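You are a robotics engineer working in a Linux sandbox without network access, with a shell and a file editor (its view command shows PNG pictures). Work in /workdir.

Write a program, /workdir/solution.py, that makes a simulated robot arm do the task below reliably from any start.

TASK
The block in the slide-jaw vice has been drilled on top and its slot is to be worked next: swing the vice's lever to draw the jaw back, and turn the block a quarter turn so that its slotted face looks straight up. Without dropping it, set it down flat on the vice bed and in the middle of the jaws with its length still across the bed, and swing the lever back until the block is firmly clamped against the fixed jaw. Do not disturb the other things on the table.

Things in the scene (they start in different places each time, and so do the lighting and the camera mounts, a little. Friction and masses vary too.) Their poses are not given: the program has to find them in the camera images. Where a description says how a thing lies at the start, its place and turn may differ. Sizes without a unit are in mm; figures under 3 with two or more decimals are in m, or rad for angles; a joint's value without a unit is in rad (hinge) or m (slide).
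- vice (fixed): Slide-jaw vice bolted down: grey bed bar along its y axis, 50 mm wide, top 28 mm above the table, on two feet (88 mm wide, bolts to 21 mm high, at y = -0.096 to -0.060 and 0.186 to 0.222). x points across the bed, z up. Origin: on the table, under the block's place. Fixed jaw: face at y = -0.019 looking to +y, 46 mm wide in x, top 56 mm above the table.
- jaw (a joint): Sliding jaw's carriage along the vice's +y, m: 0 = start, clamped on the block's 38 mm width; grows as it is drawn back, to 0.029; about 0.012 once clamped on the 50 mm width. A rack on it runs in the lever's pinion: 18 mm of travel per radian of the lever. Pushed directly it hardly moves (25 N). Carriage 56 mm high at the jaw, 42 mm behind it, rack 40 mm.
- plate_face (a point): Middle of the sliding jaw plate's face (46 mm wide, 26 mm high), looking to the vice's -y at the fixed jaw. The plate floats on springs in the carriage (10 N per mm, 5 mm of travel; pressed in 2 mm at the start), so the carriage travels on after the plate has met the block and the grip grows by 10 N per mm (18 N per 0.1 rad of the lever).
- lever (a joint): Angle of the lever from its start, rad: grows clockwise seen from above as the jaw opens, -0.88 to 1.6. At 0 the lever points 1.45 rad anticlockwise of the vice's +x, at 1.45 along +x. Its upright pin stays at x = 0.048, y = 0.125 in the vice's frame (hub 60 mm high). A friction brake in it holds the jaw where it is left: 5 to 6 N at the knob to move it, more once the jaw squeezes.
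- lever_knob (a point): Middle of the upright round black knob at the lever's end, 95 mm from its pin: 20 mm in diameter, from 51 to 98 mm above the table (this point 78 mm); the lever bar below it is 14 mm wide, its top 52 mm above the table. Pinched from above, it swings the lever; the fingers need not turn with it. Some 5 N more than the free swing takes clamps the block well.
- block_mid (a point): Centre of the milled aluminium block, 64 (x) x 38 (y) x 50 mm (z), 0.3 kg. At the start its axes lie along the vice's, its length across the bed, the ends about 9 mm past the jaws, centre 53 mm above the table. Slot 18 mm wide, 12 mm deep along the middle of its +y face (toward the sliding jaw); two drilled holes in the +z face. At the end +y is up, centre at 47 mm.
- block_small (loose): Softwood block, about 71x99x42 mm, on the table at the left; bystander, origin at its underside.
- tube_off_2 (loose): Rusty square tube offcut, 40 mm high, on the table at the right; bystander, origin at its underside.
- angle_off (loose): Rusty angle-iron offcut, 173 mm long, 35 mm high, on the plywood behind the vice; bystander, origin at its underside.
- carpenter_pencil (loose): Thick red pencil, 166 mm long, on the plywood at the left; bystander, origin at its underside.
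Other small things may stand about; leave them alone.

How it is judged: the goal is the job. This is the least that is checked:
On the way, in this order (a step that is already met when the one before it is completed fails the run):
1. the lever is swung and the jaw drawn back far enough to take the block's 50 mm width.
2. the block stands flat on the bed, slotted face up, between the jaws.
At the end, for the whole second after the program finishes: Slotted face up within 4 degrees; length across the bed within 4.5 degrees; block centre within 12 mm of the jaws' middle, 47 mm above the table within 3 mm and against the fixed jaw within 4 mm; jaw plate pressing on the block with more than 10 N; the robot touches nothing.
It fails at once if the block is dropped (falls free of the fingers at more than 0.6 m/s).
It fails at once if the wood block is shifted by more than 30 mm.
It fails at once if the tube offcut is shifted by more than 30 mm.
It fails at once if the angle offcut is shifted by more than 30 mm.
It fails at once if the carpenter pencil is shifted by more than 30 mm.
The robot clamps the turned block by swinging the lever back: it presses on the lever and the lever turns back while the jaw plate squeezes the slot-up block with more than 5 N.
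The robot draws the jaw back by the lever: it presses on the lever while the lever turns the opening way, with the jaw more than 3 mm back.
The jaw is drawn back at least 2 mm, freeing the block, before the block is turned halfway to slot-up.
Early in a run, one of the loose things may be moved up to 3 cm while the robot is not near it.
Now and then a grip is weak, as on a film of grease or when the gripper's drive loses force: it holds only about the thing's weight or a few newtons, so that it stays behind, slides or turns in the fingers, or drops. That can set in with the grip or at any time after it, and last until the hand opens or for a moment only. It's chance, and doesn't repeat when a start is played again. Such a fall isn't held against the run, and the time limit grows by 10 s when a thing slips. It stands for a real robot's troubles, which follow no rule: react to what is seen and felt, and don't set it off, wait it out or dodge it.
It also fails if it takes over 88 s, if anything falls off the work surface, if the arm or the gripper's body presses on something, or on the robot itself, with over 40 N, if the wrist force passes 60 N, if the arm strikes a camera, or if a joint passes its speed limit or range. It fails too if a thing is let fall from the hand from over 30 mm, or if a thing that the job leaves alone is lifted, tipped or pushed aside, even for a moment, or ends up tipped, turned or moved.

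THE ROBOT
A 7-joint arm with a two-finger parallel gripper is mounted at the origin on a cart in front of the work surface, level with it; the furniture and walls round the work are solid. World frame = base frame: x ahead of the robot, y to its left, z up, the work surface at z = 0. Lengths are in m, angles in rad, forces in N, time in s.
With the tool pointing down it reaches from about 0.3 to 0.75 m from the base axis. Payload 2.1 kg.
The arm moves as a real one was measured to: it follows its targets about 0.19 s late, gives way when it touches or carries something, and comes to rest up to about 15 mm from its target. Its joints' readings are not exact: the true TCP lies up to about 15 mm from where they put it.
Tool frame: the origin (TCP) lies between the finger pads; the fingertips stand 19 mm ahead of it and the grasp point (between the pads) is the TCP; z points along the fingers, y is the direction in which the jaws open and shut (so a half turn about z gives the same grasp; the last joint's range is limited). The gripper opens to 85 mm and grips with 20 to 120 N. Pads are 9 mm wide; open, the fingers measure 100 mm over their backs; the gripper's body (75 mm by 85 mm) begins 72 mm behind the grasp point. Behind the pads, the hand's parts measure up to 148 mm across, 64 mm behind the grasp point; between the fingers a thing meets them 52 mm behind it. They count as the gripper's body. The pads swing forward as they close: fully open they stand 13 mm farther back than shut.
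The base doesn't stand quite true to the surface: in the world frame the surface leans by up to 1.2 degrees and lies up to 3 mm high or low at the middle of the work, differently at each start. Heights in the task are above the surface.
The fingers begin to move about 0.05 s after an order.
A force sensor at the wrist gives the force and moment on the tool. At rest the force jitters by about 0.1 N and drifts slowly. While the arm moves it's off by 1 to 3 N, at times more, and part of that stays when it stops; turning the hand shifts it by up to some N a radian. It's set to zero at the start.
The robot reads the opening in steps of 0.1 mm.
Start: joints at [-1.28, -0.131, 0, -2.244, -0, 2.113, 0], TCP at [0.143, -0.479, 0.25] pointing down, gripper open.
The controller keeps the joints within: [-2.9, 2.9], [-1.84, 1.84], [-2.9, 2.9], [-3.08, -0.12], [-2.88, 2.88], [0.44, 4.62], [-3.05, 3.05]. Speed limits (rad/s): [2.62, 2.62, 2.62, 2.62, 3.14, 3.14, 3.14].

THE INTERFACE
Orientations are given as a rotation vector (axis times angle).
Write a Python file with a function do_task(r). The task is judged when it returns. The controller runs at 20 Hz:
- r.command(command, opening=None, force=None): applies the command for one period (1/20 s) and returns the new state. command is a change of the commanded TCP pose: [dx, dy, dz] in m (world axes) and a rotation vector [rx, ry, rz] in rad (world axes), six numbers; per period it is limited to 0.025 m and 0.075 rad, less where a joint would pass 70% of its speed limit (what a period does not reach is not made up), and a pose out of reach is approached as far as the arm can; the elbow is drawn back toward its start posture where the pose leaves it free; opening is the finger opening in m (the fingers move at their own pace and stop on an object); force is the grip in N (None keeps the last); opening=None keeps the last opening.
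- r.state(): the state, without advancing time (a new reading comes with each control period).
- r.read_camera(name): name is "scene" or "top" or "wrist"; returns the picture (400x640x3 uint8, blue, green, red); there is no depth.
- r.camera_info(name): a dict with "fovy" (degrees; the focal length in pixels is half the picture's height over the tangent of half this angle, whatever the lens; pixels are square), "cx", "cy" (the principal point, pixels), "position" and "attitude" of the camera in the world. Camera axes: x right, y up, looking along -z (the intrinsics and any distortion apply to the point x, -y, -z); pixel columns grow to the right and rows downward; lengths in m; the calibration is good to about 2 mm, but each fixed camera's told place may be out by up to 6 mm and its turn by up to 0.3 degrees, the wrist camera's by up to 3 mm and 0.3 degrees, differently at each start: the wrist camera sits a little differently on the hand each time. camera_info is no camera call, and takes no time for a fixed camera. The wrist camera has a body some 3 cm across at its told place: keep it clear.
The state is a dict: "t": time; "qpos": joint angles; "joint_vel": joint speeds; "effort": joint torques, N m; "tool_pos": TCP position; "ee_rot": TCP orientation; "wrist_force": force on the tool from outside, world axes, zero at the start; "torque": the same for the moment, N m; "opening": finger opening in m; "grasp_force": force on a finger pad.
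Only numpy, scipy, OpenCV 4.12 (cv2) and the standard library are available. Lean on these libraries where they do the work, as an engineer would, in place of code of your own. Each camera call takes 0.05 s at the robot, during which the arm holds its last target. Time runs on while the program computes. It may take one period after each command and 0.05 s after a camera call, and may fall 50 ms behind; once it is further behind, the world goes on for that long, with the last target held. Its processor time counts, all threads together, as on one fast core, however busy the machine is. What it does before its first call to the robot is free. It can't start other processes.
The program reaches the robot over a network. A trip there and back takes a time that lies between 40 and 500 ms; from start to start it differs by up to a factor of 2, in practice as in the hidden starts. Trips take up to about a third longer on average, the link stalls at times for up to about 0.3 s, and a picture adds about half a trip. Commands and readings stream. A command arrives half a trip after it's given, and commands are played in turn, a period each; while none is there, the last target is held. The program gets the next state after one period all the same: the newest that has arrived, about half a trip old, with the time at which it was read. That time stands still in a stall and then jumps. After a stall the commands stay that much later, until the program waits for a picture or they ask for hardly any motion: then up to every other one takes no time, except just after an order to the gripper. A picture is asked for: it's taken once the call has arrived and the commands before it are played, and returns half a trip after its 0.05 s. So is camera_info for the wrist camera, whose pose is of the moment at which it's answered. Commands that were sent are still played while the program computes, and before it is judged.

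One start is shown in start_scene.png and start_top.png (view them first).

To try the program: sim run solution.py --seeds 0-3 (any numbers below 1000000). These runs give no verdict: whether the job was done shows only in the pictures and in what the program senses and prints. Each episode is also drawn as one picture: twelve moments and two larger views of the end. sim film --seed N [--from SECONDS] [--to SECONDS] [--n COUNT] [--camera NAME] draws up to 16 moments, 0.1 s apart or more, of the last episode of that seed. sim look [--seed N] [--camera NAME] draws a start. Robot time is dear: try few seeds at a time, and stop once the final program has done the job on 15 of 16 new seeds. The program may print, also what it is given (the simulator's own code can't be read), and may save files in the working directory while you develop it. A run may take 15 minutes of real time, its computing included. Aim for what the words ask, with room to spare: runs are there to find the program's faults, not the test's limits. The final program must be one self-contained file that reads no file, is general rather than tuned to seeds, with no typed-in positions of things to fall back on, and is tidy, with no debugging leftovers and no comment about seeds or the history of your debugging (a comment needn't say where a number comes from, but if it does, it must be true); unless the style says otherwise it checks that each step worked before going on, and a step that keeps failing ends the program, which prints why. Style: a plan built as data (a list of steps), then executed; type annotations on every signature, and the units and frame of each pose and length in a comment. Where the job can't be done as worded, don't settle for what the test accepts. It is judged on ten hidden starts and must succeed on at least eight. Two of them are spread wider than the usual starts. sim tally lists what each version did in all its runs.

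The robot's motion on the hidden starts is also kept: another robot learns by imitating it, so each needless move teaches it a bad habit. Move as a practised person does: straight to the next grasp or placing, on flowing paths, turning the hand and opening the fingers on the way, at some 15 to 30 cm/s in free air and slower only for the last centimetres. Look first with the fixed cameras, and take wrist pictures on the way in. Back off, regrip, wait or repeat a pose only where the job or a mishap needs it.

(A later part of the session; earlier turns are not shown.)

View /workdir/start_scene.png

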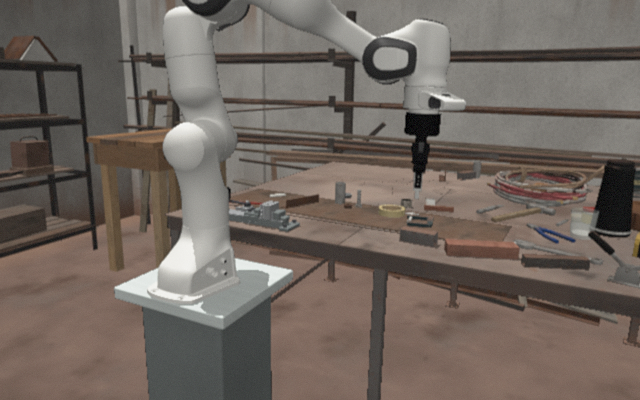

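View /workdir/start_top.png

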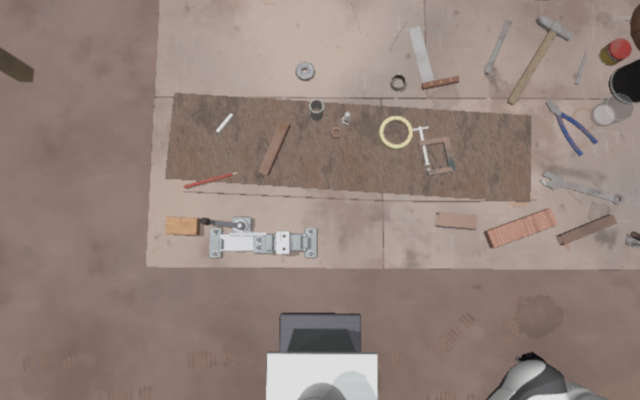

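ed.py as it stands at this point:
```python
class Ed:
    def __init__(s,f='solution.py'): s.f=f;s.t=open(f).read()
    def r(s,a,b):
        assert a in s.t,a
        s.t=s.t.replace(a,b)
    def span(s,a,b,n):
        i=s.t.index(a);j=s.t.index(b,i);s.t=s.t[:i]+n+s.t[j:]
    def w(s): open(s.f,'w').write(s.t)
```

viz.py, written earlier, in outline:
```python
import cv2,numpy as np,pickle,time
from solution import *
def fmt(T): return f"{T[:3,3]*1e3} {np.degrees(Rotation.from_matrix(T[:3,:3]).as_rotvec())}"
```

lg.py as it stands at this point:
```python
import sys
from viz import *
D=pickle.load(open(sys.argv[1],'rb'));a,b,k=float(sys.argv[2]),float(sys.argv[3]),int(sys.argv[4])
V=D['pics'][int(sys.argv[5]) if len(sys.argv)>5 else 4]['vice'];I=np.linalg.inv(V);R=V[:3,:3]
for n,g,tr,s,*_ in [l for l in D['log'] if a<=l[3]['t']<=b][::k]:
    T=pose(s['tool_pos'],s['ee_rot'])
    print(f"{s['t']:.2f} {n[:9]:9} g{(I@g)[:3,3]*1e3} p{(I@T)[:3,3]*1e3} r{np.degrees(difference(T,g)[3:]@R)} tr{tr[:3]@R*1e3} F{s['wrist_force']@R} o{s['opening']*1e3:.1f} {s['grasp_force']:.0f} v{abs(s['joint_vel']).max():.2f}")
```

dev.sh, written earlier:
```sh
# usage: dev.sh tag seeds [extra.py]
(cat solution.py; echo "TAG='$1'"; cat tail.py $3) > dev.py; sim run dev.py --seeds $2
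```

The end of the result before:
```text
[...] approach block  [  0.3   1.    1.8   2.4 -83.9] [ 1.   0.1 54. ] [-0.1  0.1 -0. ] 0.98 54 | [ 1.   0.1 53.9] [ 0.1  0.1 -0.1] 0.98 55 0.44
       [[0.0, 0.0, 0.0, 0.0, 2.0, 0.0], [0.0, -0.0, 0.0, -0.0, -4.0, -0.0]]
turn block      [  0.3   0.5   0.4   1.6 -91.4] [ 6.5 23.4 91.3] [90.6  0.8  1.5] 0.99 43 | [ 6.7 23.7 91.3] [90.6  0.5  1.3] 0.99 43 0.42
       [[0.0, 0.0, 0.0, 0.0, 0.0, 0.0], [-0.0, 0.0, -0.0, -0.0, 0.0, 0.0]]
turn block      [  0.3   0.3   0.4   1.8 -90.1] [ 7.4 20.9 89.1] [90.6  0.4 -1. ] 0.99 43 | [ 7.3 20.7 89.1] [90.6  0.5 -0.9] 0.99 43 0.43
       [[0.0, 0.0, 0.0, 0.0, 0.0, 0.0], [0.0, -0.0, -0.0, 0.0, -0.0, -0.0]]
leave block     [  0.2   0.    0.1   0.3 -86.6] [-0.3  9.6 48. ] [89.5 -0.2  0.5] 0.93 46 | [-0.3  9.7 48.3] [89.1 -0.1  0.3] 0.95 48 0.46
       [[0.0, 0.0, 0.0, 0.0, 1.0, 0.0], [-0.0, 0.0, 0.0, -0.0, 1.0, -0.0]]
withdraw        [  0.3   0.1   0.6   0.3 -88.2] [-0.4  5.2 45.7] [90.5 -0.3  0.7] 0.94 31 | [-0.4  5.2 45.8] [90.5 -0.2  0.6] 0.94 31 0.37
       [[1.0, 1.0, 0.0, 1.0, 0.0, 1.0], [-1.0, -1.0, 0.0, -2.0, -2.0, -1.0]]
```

```bash
cd /workdir; python3 - <<'E'
from ed import Ed
e=Ed()
e.r('''# ---------------------------------------------------------------- edge model''','''def rest_height(quarters: int) -> float:
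    """Height (m, vice frame) of the block's centre on the bed after so many quarter turns."""
    return BED_Z + BLOCK_SIZE[1 if quarters % 2 else 2] / 2


def settled(block: Pose) -> Pose:
    """A free block's pose (vice frame), made flat if it is low enough to be lying on the bed."""
    quarters = round(roll_of(block) / (np.pi / 2))
    tilt, lift = roll_of(block) - quarters * np.pi / 2, block[2, 3] - rest_height(quarters)
    if abs(tilt) < 0.25 and lift < 0.004:
        return nudged(block, np.array([0, 0, -lift, -tilt, 0, 0]))
    return block


# ---------------------------------------------------------------- edge model''')
e.r('height = BED_Z + BLOCK_SIZE[1 if quarters % 2 else 2] / 2\n            block','height = rest_height(quarters)\n            block')
e.r('z < BED_Z + BLOCK_SIZE[1] / 2 + 0.008','z < rest_height(1) + 0.008')
e.r('''            self.see_block(picture, self.vice @ self.block)
''','''            self.see_block(picture, self.vice @ self.block)
            self.block = settled(self.block)
''')
e.r('abs(self.arm.opening - width) < 0.005','-0.007 < self.arm.opening - width < 0.005')
e.r('''Job.approach_block, [VICE_SEEN, JAW_OPEN, BLOCK_SEEN]),''','''Job.approach_block,
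         [VICE_SEEN, JAW_OPEN, BLOCK_SEEN,
          Check(Job.block_needs_moving, "the block already lies slot-up", "leave block")]),''')
e.r('''    def block_is_clamped''','''    def block_needs_moving(self) -> bool:
        return not self.block_is_seated()

    def block_is_clamped''')
e.r('pose((-0.05, 0, -0.10))','pose((-0.07, 0, -0.10))')
e.w()
E
sh dev.sh c 20-23
```

```text
seed 20: ran (33.07 s, 0.6 s of it while the program computed)
  peaks (forces smoothed over 0.04 s; joint_speed as a share of its limit): {'wrist_N': 8.53, 'joint_speed': 0.51}
  printed:
      0.0 find vice          F 0.0 o85.4 L0.00 V[471.4 -70.    0.2][-0.  -0.  -8.8] 0.84 B[ 0.  0. 53.][0. 0. 0.] 0.00
      0.5 align camera       F 0.1 o85.0 L0.00 [ -68.9  -17.2 -152.6] d[ 0.9  0.8 -0.1] 0.97 lag 5
      5.0 approach knob      F 3.7 o46.0 L-0.02 V[490.  -71.8   4.8][-0.3 -0.3 -6.9] 0.83 B[ 0.  0. 53.][0. 0. 0.] 0.00
      6.8 grip knob to open  F 6.6 o18.1 L-0.02 err[-2.1 -2.   4.5] gf 51 sq 0.0 B[ 0.  0. 53.][0. 0. 0.]
      8.9 open jaw           F 9.2 o41.4 L1.41 err[ 1.  -1.1 -2.3] gf 0 sq 0.0 B[ 0.  0. 53.][0. 0. 0.]
     11.9 approach block     F 3.6 o85.0 L1.42 V[483.4 -65.6   6.4][-0.4 -0.3 -6.6] 0.82 B[-2.8 -0.  53. ][ 0.  -0.6  0. ] 0.97
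     14.0 grip block         F 3.6 o62.0 L1.42 err[-1.6 -2.5  0.4] gf 101 sq 0.0 B[-2.8 -0.  53. ][ 0.  -0.6  0. ]
     17.5 turn block         F 6.1 o62.0 L1.39 V[478.  -71.4   1.8][-0.1 -1.  -7.2] 0.88 B[ 6.5 19.3 95. ][90.5  0.8  0.9] 0.97
     19.8 set block down     F 5.7 o62.0 L1.39 err[0. 0. 0.] gf 105 sq 0.0 B[-2.3 11.7 48.9][89.7  0.2  0.2]
     24.2 leave block        F 4.7 o46.0 L1.40 V[488.5 -76.4   7. ][-1.2 -1.1 -6.8] 0.81 B[-1.1 11.2 47. ][90.  -1.   0.4] 0.97
     27.2 grip knob to clamp F 5.4 o17.8 L1.40 err[-1.2 -0.5 -1.1] gf 51 sq 0.0 B[-1.1 11.2 47. ][90.  -1.   0.4]
     29.5 clamp              F 7.3 o39.9 L0.62 err[ 1.1  0.7 -1. ] gf 0 sq 2.6 B[-1.1 11.2 47. ][90.  -1.   0.4]
     31.6 withdraw           F 3.4 o46.0 L0.63 V[489.8 -73.4   8.7][-1.4 -1.2 -6.8] 0.90 B[-0.9  5.6 47. ][90.  -0.8  0.7] 0.94
    The block is clamped slot-up.
    data/c_435688.pkl
seed 21: ran (32.15 s, 0.58 s of it while the program computed)
  peaks (forces smoothed over 0.04 s; joint_speed as a share of its limit): {'wrist_N': 8.91, 'joint_speed': 0.5}
  printed:
      0.0 find vice          F 0.0 o85.4 L0.00 V[ 519.2 -101.     0.2][ 0.   0.  -8.5] 0.93 B[ 0.  0. 53.][0. 0. 0.] 0.00
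      0.4 align camera       F 0.1 o85.0 L0.00 [ -68.   -17.3 -153.2] d[ 1.8  0.7 -0.7] 0.97 lag 5
      4.8 approach knob      F 2.8 o46.0 L-0.01 V[ 528.1 -115.1    9. ][-0.3  0.  -6.9] 0.93 B[ 0.  0. 53.][0. 0. 0.] 0.00
      6.5 grip knob to open  F 7.7 o17.9 L-0.01 err[-0.5 -2.3  3.1] gf 51 sq 0.0 B[ 0.  0. 53.][0. 0. 0.]
      8.7 open jaw           F 6.2 o40.1 L1.41 err[ 0.7 -1.2 -1.8] gf 0 sq 0.0 B[ 0.  0. 53.][0. 0. 0.]
     11.9 approach block     F 3.0 o85.0 L1.43 V[ 521.7 -110.1   11.5][-0.4  0.1 -6.8] 0.86 B[ 1.9  0.9 53. ][-0.  1.  0.] 1.00
     13.8 grip block         F 2.8 o62.0 L1.43 err[-1.7 -1.8  1.5] gf 101 sq 0.0 B[ 1.9  0.9 53. ][-0.  1.  0.]
     17.2 turn block         F 4.0 o62.0 L1.42 V[ 516.7 -115.2    6.1][-0.7 -0.  -7. ] 0.88 B[ 5.6 16.3 96.2][90.2 -1.   1. ] 0.96
     19.6 set block down     F 3.6 o62.0 L1.42 err[0. 0. 0.] gf 101 sq 0.0 B[ 2.4 12.9 48.5][90.4 -0.4  0. ]
     23.6 leave block        F 5.6 o46.0 L1.41 V[ 526.7 -119.3   12.7][-1.4  0.2 -6.7] 0.85 B[ 2.9 11.3 47. ][90.  -0.1  0.1] 0.89
     26.6 grip knob to clamp F 7.1 o17.9 L1.41 err[-1.  -1.   0.1] gf 51 sq 0.0 B[ 2.9 11.3 47. ][90.  -0.1  0.1]
     29.0 clamp              F 5.4 o44.9 L0.62 err[ 1.2  1.1 -1.5] gf 0 sq 5.1 B[ 2.9 11.3 47. ][90.  -0.1  0.1]
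     30.7 withdraw           F 2.4 o46.0 L0.63 V[ 526.7 -117.4   13.2][-1.5  0.1 -6.8] 0.92 B[ 3.1  5.3 47. ][90.   0.2  0.1] 0.93
    The block is clamped slot-up.
    data/c_469957.pkl
seed 22: ran (34.41 s, 0.56 s of it while the program computed)
  peaks (forces smoothed over 0.04 s; joint_speed as a share of its limit): {'wrist_N': 12.86, 'joint_speed': 0.49}
  printed:
      0.0 find vice          F 0.0 o85.4 L0.00 V[ 488.8 -193.6    0.2][-0.  -0.   2.9] 0.92 B[ 0.  0. 53.][0. 0. 0.] 0.00
      0.5 align camera       F 0.2 o85.0 L0.00 [ -70.   -17.  -154.3] d[-0.2  1.  -1.9] 0.99 lag 6
      5.0 approach knob      F 3.0 o46.0 L-0.01 V[ 505.2 -201.1    6.5][-0.4 -0.   5. ] 0.95 B[ 0.  0. 53.][0. 0. 0.] 0.00
      6.9 grip knob to open  F 6.4 o18.2 L-0.01 err[-0.4 -1.7 -2.1] gf 52 sq 0.0 B[ 0.  0. 53.][0. 0. 0.]
      9.5 open jaw           F 6.4 o40.4 L1.41 err[-0.5 -0.8 -0.3] gf 0 sq 0.0 B[ 0.  0. 53.][0. 0. 0.]
     12.7 approach block     F 2.5 o85.0 L1.43 V[ 498.1 -195.2    8.4][-0.5  0.   5.1] 0.80 B[ 0.5  0.3 53. ][-0.   0.6  0.1] 0.96
     14.9 grip block         F16.1 o62.1 L1.43 err[-0.6 -1.7  2.3] gf 102 sq 0.0 B[ 0.5  0.3 53. ][-0.   0.6  0.1]
     18.5 turn block         F 5.0 o62.1 L1.42 V[ 492.5 -201.5    2.5][-0.7 -0.1  4.5] 0.91 B[ 5.6 17.7 96.4][90.   0.1  1. ] 0.99
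     21.3 set block down     F 4.0 o62.1 L1.42 err[0. 0. 0.] gf 101 sq 0.0 B[-0.1 12.2 47.4][89.9 -0.2  0.2]
     25.4 leave block        F 6.4 o46.0 L1.42 V[ 503.5 -203.     9.7][-1.3  0.   5. ] 0.86 B[ 1.4  9.6 47. ][90.  -0.4  0.4] 0.89
     28.4 grip knob to clamp F 7.1 o18.1 L1.42 err[-1.2 -1.4 -0.1] gf 51 sq 0.0 B[ 1.4  9.6 47. ][90.  -0.4  0.4]
     31.1 clamp              F 8.1 o40.2 L0.62 err[ 1.6  2.  -1.5] gf 0 sq 5.3 B[ 1.4  9.6 47. ][90.  -0.4  0.4]
     33.0 withdraw           F 3.2 o46.0 L0.61 V[ 503.5 -202.2    9.5][-1.5 -0.   5.1] 0.90 B[ 1.7  5.4 47. ][90.  -0.2  0.5] 0.94
    The block is clamped slot-up.
    data/c_459654.pkl
seed 23: ran (32.87 s, 0.59 s of it while the program computed)
  peaks (forces smoothed over 0.04 s; joint_speed as a share of its limit): {'wrist_N': 14.2, 'joint_speed': 0.5}
  printed:
      0.0 find vice          F 0.0 o85.4 L0.00 V[527.3  29.1   0.1][-0.   0.  -8.1] 0.93 B[ 0.  0. 53.][0. 0. 0.] 0.00
      0.4 align camera       F 0.1 o85.0 L0.00 [ -69.6  -17.1 -151.6] d[0.2 0.9 0.8] 0.96 lag 5
      5.1 approach knob      F 3.8 o46.0 L-0.02 V[541.1  25.6   6.4][-0.2 -0.2 -6.5] 0.90 B[ 0.  0. 53.][0. 0. 0.] 0.00
      6.8 grip knob to open  F12.0 o17.8 L-0.02 err[ 0.6 -1.8  6.8] gf 52 sq 0.0 B[ 0.  0. 53.][0. 0. 0.]
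      9.3 open jaw           F14.9 o38.8 L1.41 err[-0.7 -1.2 -1.9] gf 0 sq 0.0 B[ 0.  0. 53.][0. 0. 0.]
     13.0 approach block     F 3.5 o85.0 L1.44 V[535.4  31.2   9.6][-0.3 -0.3 -6.1] 0.85 B[ 1.2  0.2 53. ][ 0.   0.  -0.4] 0.97
     15.1 grip block         F 6.5 o61.9 L1.44 err[-3.   0.   1.7] gf 99 sq 0.0 B[ 1.2  0.2 53. ][ 0.   0.  -0.4]
     18.4 turn block         F 6.3 o61.8 L1.39 V[530.5  25.1   4.2][-0.1 -0.9 -6.5] 0.87 B[ 4.7 19.8 93.6][91.2  0.8 -0.2] 0.99
     20.5 set block down     F 5.6 o61.8 L1.39 err[0. 0. 0.] gf 105 sq 0.0 B[-2.5 11.5 48.8][89.8  0.1  0.1]
     24.5 leave block        F 4.1 o46.0 L1.40 V[540.4  21.5   9.2][-1.  -0.9 -6.4] 0.85 B[-1.7 11.1 47. ][90.  -0.8  0.5] 0.94
     27.3 grip knob to clamp F11.2 o17.7 L1.40 err[-1.  -0.2 -0.1] gf 51 sq 0.0 B[-1.7 11.1 47. ][90.  -0.8  0.5]
     29.5 clamp              F 7.4 o38.6 L0.62 err[ 1.   0.5 -1.1] gf 0 sq 3.3 B[-1.7 11.1 47. ][90.  -0.8  0.5]
     31.4 withdraw           F 4.0 o46.0 L0.63 V[541.9  23.9  10.8][-1.1 -1.  -6.4] 0.91 B[-1.5  5.9 47. ][90.  -0.8  0.7] 0.95
    The block is clamped slot-up.
    data/c_419321.pkl
seed 20 drawn, picture: /workdir/pics/film_8_20.png
seed 21 drawn, picture: /workdir/pics/film_8_21.png
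seed 22 drawn, picture: /workdir/pics/film_8_22.png
seed 23 drawn, picture: /workdir/pics/film_8_23.png
4 run
```

```bash
cd /workdir; cat > marg.py <<'E'
import sys
from viz import *
for f in sys.argv[1:]:
    D=pickle.load(open(f,'rb'));P={p['step']:p for p in D['pics']};L=D['log'];T=lambda s:pose(s['tool_pos'],s['ee_rot']);inv=np.linalg.inv
    V=P['leave block']['vice'];p=carry(V,PIN);o=[]
    for n,g,tr,s,_ in L:
        if n=='clamp':
            r=s['tool_pos']-p;rv=r@V[:3,:3];o.append(f"{1.45-np.arctan2(rv[1],rv[0]):.2f}:{-(np.cross(r,s['wrist_force'])+s['torque'])[2]/.095:.1f}")
    print(f,' '.join(o[::2]))
    t=P['turn block'];ih=inv(t['tool'])@t['vice']@t['block'];V0,V1=P['approach block']['vice'],t['vice'];o=[]
    for n,g,tr,s,_ in L[::3]:
        if n in('turn block','set block down'):
            a=np.clip(lean_of(inv(V0)@T(s))/1.57+.5,0,1);B=inv(nudged(V0,a*difference(V1,V0)))@T(s)@ih
            c=[np.linalg.norm(np.maximum(abs(carry(inv(B),np.array([0,y,.056]))[1:])-BLOCK_SIZE[1:]/2,0))*1e3 for y in(-.019,.0425)]
            o.append(f"{np.degrees(roll_of(B)):.0f}/{B[2,3]*1e3:.0f}:{c[0]:.0f},{c[1]:.0f}")
    print('  turn',' '.join(o))
    for st,V,B in(('grip block',V0,P['approach block']['block']),('leave block',V1,P['leave block']['block'])):
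        print('  ',st,'max side offset',max(abs(q[0]-B[0,3]) for q in[(inv(V)@T(l[3]))[:3,3] for l in L if l[0]==st] if q[2]<.085)*1e3)
E
python3 marg.py data/c_*; python3 lg.py data/c_419321.pkl 5.1 9.4 3 2;python3 lg.py data/c_419321.pkl 23.5 27.4 3 5
```

```text
data/c_419321.pkl 1.40:-1.4 1.40:-1.3 1.40:-0.6 1.40:2.8 1.38:4.5 1.31:5.0 1.20:3.8 1.08:4.4 0.97:4.1 0.89:2.5 0.83:2.9 0.79:3.2 0.76:4.0 0.74:4.0 0.71:5.1 0.69:5.4 0.67:6.3 0.65:6.7 0.63:7.3 0.62:7.6 0.62:7.5 0.61:-3.1 0.61:-2.6
  turn 2/51:2,21 2/52:1,23 2/56:4,19 3/69:15,9 5/83:25,4 12/93:33,14 21/93:32,18 31/91:27,20 40/88:25,20 49/87:25,19 56/86:24,15 63/86:23,13 71/86:21,9 79/85:17,6 86/84:14,7 89/85:12,11 90/89:17,14 90/92:25,18 90/94:29,19 91/94:26,20 91/94:23,20 91/93:24,19 91/93:24,18 91/92:22,18 91/88:16,13 91/83:10,10 91/81:8,9 91/81:9,8 90/81:10,7 90/77:7,5 90/69:5,6 90/61:4,7 90/55:5,7 90/52:5,6 90/49:5,6
   grip block max side offset 7.513360446870676
   leave block max side offset 12.524480632406965
data/c_435688.pkl 1.41:0.9 1.41:0.5 1.41:0.5 1.40:2.4 1.40:7.3 1.34:7.6 1.25:7.0 1.13:7.9 1.02:8.1 0.93:8.0 0.85:7.0 0.80:7.0 0.77:7.1 0.74:8.0 0.72:8.3 0.70:8.3 0.67:9.6 0.65:10.2 0.63:10.2 0.62:11.0 0.61:11.6 0.61:0.3 0.61:0.9
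  turn 1/51:4,20 1/51:4,20 1/52:3,20 1/61:8,15 2/75:19,5 6/89:29,9 14/93:35,15 24/93:32,18 33/91:28,20 41/90:28,20 47/90:28,19 53/90:29,17 60/89:28,14 67/89:26,10 76/88:22,8 84/87:17,9 88/86:14,11 89/88:16,13 89/91:23,16 89/93:27,18 90/94:27,19 90/95:25,20 91/94:24,20 91/94:24,20 91/94:24,19 91/89:18,14 91/82:9,8 91/80:6,8 90/79:6,8 90/79:8,6 90/79:8,6 90/77:6,6 90/71:4,7 90/62:4,7 90/57:5,7 90/54:5,6 90/50:5,6
   grip block max side offset 8.883949870969243
   leave block max side offset 9.916541579938876
data/c_459654.pkl 1.44:1.3 1.44:1.1 1.44:1.3 1.43:4.2 1.43:7.0 1.40:7.4 1.32:7.0 1.22:7.3 1.11:7.2 1.00:5.8 0.91:6.6 0.85:5.6 0.81:6.3 0.78:6.2 0.75:7.1 0.72:7.1 0.70:9.2 0.68:9.3 0.66:10.6 0.64:10.6 0.63:11.1 0.62:11.3 0.62:11.5 0.62:11.2 0.61:11.5 0.60:0.1 0.60:1.5
  turn -0/50:3,20 -0/50:3,20 -0/51:3,20 -0/51:4,20 1/56:8,16 3/69:15,8 10/78:23,1 18/81:21,8 25/83:19,12 32/81:20,13 38/81:22,12 44/85:26,14 52/88:30,14 61/90:29,11 70/88:24,7 80/84:18,5 86/81:14,4 88/83:14,7 89/88:18,12 89/91:22,15 89/93:25,18 90/95:25,19 90/96:24,20 90/97:25,22 90/97:25,22 90/96:25,21 91/87:16,12 91/82:11,8 91/81:9,8 91/81:9,7 91/81:10,7 91/80:10,6 90/80:9,6 90/77:6,6 90/70:6,6 90/62:6,5 90/57:7,5 90/56:7,5 90/51:7,5 90/48:6,5 90/47:6,5
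   grip block max side offset 7.8128231524708935
   leave block max side offset 6.470355598494459
data/c_469957.pkl 1.42:0.7 1.42:0.5 1.42:1.0 1.42:4.0 1.40:6.1 1.32:5.3 1.23:5.5 1.12:6.7 1.01:5.1 0.92:4.9 0.85:4.9 0.81:5.5 0.78:5.3 0.75:5.3 0.73:6.1 0.70:7.5 0.68:8.3 0.66:8.8 0.64:9.2 0.63:9.7 0.62:10.3 0.62:10.5 0.61:-0.1 0.61:-0.5
  turn -0/53:4,20 -0/54:2,21 -0/59:5,19 1/71:14,10 4/86:24,6 12/94:32,16 22/95:30,21 31/94:26,23 40/92:26,24 48/91:28,22 55/90:27,18 63/89:26,13 73/88:22,9 82/86:17,9 87/85:12,11 89/87:14,13 89/91:20,16 89/94:25,19 89/95:25,20 90/96:23,20 90/96:23,21 90/96:24,21 90/96:24,21 91/93:22,18 91/87:14,12 91/82:9,9 90/81:8,9 90/82:9,8 90/81:9,7 90/75:8,4 90/66:8,4 90/59:8,3 90/55:8,4 90/52:8,4 90/49:7,4 90/49:7,4 90/49:7,5
   grip block max side offset 8.659874807302238
   leave block max side offset 11.175610994866414
5.25 grip knob g[ 46.9 184.5 149.9] p[ 50.  184.5 148.1] r[-0.3 -0.1 -0. ] tr[-1.4  0.6 10.1] F[-2.4 -0.1  0. ] o46.0 0 v0.03
5.41 grip knob g[ 47.7 187.1 147.8] p[ 49.9 184.6 148.8] r[-0.2 -0.1 -0.3] tr[-2.5  0.8 10. ] F[-2.6  0.   0. ] o46.0 0 v0.04
5.56 grip knob g[ 50.5 196.2 139.1] p[ 49.5 185.1 148.3] r[-0.2 -0.  -1.1] tr[-3.   0.9 10.4] F[-2.5 -0.1 -0. ] o46.0 0 v0.10
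5.71 grip knob g[ 54.  207.8 123.4] p[ 47.2 188.4 145.4] r[-0.3  0.3 -1.8] tr[-2.6  0.9 10.2] F[-3.2  0.1  0.9] o46.0 0 v0.15
5.86 grip knob g[ 56.4 215.7 104.3] p[ 44.9 197.2 134. ] r[-0.5  0.7 -1.6] tr[-1.4  1.1 10. ] F[-2.3  0.1  1.4] o46.0 0 v0.24
6.01 grip knob g[ 57.4 218.9  87.9] p[ 45.  207.9 114.2] r[-0.3  1.  -1.1] tr[-0.   1.6  9.9] F[-3.8  0.2  0.9] o46.0 0 v0.30
6.15 grip knob g[ 57.6 219.5  81.5] p[ 46.6 214.   94.6] r[-0.2  1.  -0.9] tr[ 1.7  2.2 10.5] F[-2.4 -0.1  0.5] o46.0 0 v0.25
6.31 grip knob g[ 57.6 219.5  81. ] p[ 50.6 216.8  83. ] r[-0.1  0.6 -0.8] tr[ 4.1  3.  10.1] F[-2.3  0.1 -0.8] o46.0 0 v0.09
6.46 grip knob g[ 57.6 219.5  81. ] p[ 55.1 217.6  84.1] r[-0.   0.1 -0.9] tr[ 4.2  3.5 10.2] F[-2.3 -0.6 -0.1] o46.0 0 v0.07
6.61 grip knob g[ 57.6 219.5  81. ] p[ 58.8 218.5  87.3] r[-0.1 -0.4 -0.7] tr[3.  3.5 7.7] F[-2.5 -0.8  0. ] o25.1 0 v0.05
6.75 grip knob g[ 57.6 219.5  81. ] p[ 59.3 218.7  87.8] r[-0.2 -0.5 -0.5] tr[2.8 3.9 4.8] F[-5.8 -1.7  4.3] o17.8 52 v0.04
6.91 open jaw  g[ 59.4 219.2  81. ] p[ 59.3 218.8  87.7] r[-0.2 -0.5  0.7] tr[2.1 2.9 6.2] F[-7.4 -2.8  7. ] o17.8 52 v0.04
7.06 open jaw  g[ 68.9 217.2  81. ] p[ 59.5 218.7  87.7] r[ 0.  -0.4  6. ] tr[1.5 2.7 4.9] F[-6.1 -2.3  5. ] o17.8 52 v0.16
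7.06 open jaw  g[ 83.8 212.4  81. ] p[ 59.5 218.7  87.7] r[-0.  -0.4 15.6] tr[1.5 2.7 4.9] F[-6.1 -2.3  5. ] o17.8 52 v0.16
7.36 open jaw  g[ 98.3 205.   81. ] p[ 65.6 217.2  87.8] r[ 0.9  0.  21. ] tr[1.4 2.5 4.5] F[-7.1 -1.5  5.2] o17.8 55 v0.09
7.50 open jaw  g[111.3 195.1  81. ] p[ 68.8 216.2  87.9] r[ 0.9 -0.1 28.2] tr[1.3 2.3 3.8] F[-6.4 -0.4  3.5] o17.8 55 v0.53
7.66 open jaw  g[122.4 183.2  81. ] p[ 81.4 211.4  88.1] r[ 0.9 -0.2 30.1] tr[1.3 2.2 3.3] F[-5.3  0.7  3.9] o17.8 55 v0.82
7.81 open jaw  g[131.3 169.6  81. ] p[ 95.1 203.7  88.4] r[ 0.8 -0.2 30.6] tr[1.4 2.1 2.8] F[-6.4  0.7  4.7] o17.8 55 v0.90
7.96 open jaw  g[137.7 154.7  81. ] p[107.7 193.4  88.6] r[ 0.6 -0.2 30.9] tr[1.5 1.9 2.3] F[-6.1  0.9  4.7] o17.8 55 v0.91
8.11 open jaw  g[141.5 139.1  81. ] p[118.4 181.1  88.8] r[ 0.4 -0.1 30.8] tr[1.6 1.9 1.9] F[-6.1  0.6  5.7] o17.8 54 v0.92
8.26 open jaw  g[142.8 128.   81. ] p[126.8 167.1  89. ] r[ 0.3  0.1 27.7] tr[1.7 1.9 1.5] F[-6.1  1.7  6.9] o17.8 54 v0.92
8.41 open jaw  g[143.  125.1  81. ] p[132.7 152.1  89.2] r[ 0.2  0.2 19.6] tr[2.  1.9 0.9] F[-6.   0.3  6.5] o17.8 53 v0.92
8.55 open jaw  g[143. 125.  81.] p[135.9 138.7  89.5] r[ 0.1  0.4 11. ] tr[ 2.3  2.  -0.8] F[-9.7 -0.5  4.8] o17.8 52 v0.77
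8.70 open jaw  g[143. 125.  81.] p[136.9 129.8  89.5] r[-0.1  0.8  4.9] tr[ 2.3  0.9 -2. ] F[-11.2  -1.1   7.3] o17.8 52 v0.40
8.86 open jaw  g[137.  128.2  89.5] p[137.  128.1  89.5] r[-0.   0.  -0.4] tr[0. 0. 0.] F[-10.6  -1.5   7. ] o17.8 51 v0.12
9.01 open jaw  g[137.  128.2  89.5] p[137.1 127.4  89.4] r[-0.   0.  -1.4] tr[0. 0. 0.] F[-11.3  -2.    9. ] o17.8 51 v0.11
9.16 open jaw  g[137.  128.2  89.5] p[137.9 126.3  89. ] r[-0.  -0.1 -2.7] tr[0. 0. 0.] F[-1.3  1.   0. ] o23.8 0 v0.13
9.31 approach  g[137.  128.2  89.5] p[137.3 128.2  87.4] r[ 0.2 -0.  -2. ] tr[-0.1  0.   0.6] F[-0.8  0.8  0.9] o45.3 0 v0.08
23.53 leave blo g[ 95.4 125.9 152.4] p[ 80.1 113.9 149.1] r[ 2.2 -5.6 10.8] tr[ 0.6 -3.6  0.4] F[-2.   0.1  0.6] o46.0 0 v1.04
23.68 leave blo g[ 97.6 128.3 153.1] p[ 87.4 123.7 150. ] r[ 1.7 -3.2  6. ] tr[ 0.9 -4.   0.4] F[-1.1  2.  -0. ] o46.0 0 v0.73
23.83 leave blo g[ 97.8 128.5 153.2] p[ 91.7 128.1 148.2] r[ 1.1 -0.9  1.8] tr[ 1.9 -4.8  1.7] F[-0.4  0.9 -0.1] o46.0 0 v0.33
23.98 leave blo g[ 97.8 128.5 153.2] p[ 93.1 128.2 147. ] r[ 0.7 -0.   0.2] tr[ 3.7 -4.6  4.4] F[-0.9  0.6 -0.1] o46.0 0 v0.09
24.13 leave blo g[ 97.8 128.5 153.2] p[ 93.9 127.9 148.3] r[ 0.6  0.2 -0.2] tr[ 4.6 -4.2  5.5] F[-1.1  0.6 -0. ] o46.0 0 v0.06
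24.27 leave blo g[ 97.8 128.5 153.2] p[ 95.2 128.3 151.2] r[ 0.7  0.2 -0.3] tr[ 5.3 -4.4  5.5] F[-1.1  1.3 -0.2] o46.0 0 v0.05
24.69 grip knob g[ 98.2 128.5 152.9] p[ 97.1 128.7 153.7] r[ 0.6  0.1 -0.2] tr[ 5.2 -4.5  5. ] F[-1.   0.8 -0.1] o46.0 0 v0.01
24.84 grip knob g[103.3 128.6 149.3] p[ 97.3 128.4 153.1] r[ 0.6  0.1 -0.1] tr[ 5.4 -4.4  5.2] F[-1.6  0.9 -0.2] o46.0 0 v0.03
24.99 grip knob g[115.6 128.9 139. ] p[ 99.3 127.8 150.2] r[0.5 0.1 0.2] tr[ 5.5 -4.1  5.6] F[-1.5  1.2  1. ] o46.0 0 v0.14
25.13 grip knob g[129.  129.3 123.2] p[106.1 127.2 141.9] r[0.1 0.2 0.6] tr[ 5.9 -3.6  6. ] F[-2.1  0.9 -0. ] o46.0 0 v0.31
25.29 grip knob g[138.1 129.5 104.4] p[118.3 125.8 125.3] r[-0.4  0.4  0.7] tr[ 6.4 -3.   6.4] F[-1.3  1.4 -0.4] o46.0 0 v0.42
25.44 grip knob g[142.1 129.6  88.1] p[128.3 124.8 106.4] r[-0.8  0.8  0.5] tr[ 7.2 -2.1  6.7] F[-1.9  1.3 -0.4] o46.0 0 v0.37
25.59 grip knob g[142.9 129.6  81.5] p[135.8 124.3  88.8] r[-0.9  0.8  0.4] tr[ 8.2 -1.   7.3] F[-1.8  0.5 -1.4] o46.0 0 v0.25
25.74 grip knob g[142.9 129.6  81. ] p[141.3 125.1  79.7] r[-0.8  0.4  0.3] tr[8.4 0.5 8.2] F[-1.8  1.  -0.9] o46.0 0 v0.09
25.89 grip knob g[142.9 129.6  81. ] p[145.1 126.4  81.1] r[-0.7 -0.   0.3] tr[7.1 1.4 7.9] F[-1.   1.5 -0.2] o46.0 0 v0.06
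26.04 grip knob g[142.9 129.6  81. ] p[147.7 127.4  83.9] r[-0.6 -0.4  0.3] tr[5.1 1.9 6.8] F[-1.6  1.   0.2] o46.0 0 v0.02
26.19 grip knob g[142.9 129.6  81. ] p[147.6 128.2  84.1] r[-0.5 -0.4  0.4] tr[3.8 2.4 5.8] F[-1.7  0.8  0.1] o46.0 0 v0.01
26.33 grip knob g[142.9 129.6  81. ] p[147.3 129.2  84. ] r[-0.4 -0.4  0.4] tr[2.5 2.3 4.9] F[-1.6  0.7 -0.3] o46.0 0 v0.01
26.49 grip knob g[142.9 129.6  81. ] p[147.1 129.8  84. ] r[-0.4 -0.3  0.5] tr[1.  2.2 3.8] F[-1.6  0.7  0.1] o46.0 0 v0.02
26.64 grip knob g[142.9 129.6  81. ] p[147.1 129.7  83.9] r[-0.3 -0.3  0.4] tr[-0.2  2.2  2.9] F[-1.6  0.7  0. ] o46.0 0 v0.02
26.79 grip knob g[142.9 129.6  81. ] p[146.6 129.4  83.3] r[-0.3 -0.2  0.4] tr[-1.4  2.3  2.3] F[-1.5  0.5  0.1] o46.0 0 v0.01
26.94 grip knob g[142.9 129.6  81. ] p[145.3 129.3  82.1] r[-0.2 -0.1  0.3] tr[-2.   2.4  2.1] F[-1.3  1.2 -0.3] o46.0 0 v0.02
27.09 grip knob g[142.9 129.6  81. ] p[144.2 129.5  81. ] r[-0.2  0.1  0.2] tr[-2.2  2.5  2.3] F[-1.6  1.6 -0. ] o31.4 0 v0.01
27.23 grip knob g[142.9 129.6  81. ] p[143.8 129.5  80.9] r[-0.2  0.1  0.2] tr[-2.5  2.5  2.4] F[-2.8  0.   3.4] o17.7 51 v0.01
27.39 clamp     g[142.8 130.2  81. ] p[143.8 129.5  80.9] r[-0.2  0.1 -0.2] tr[-3.4  2.6  3.1] F[-3.   0.4  2.4] o17.7 51 v0.00
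```

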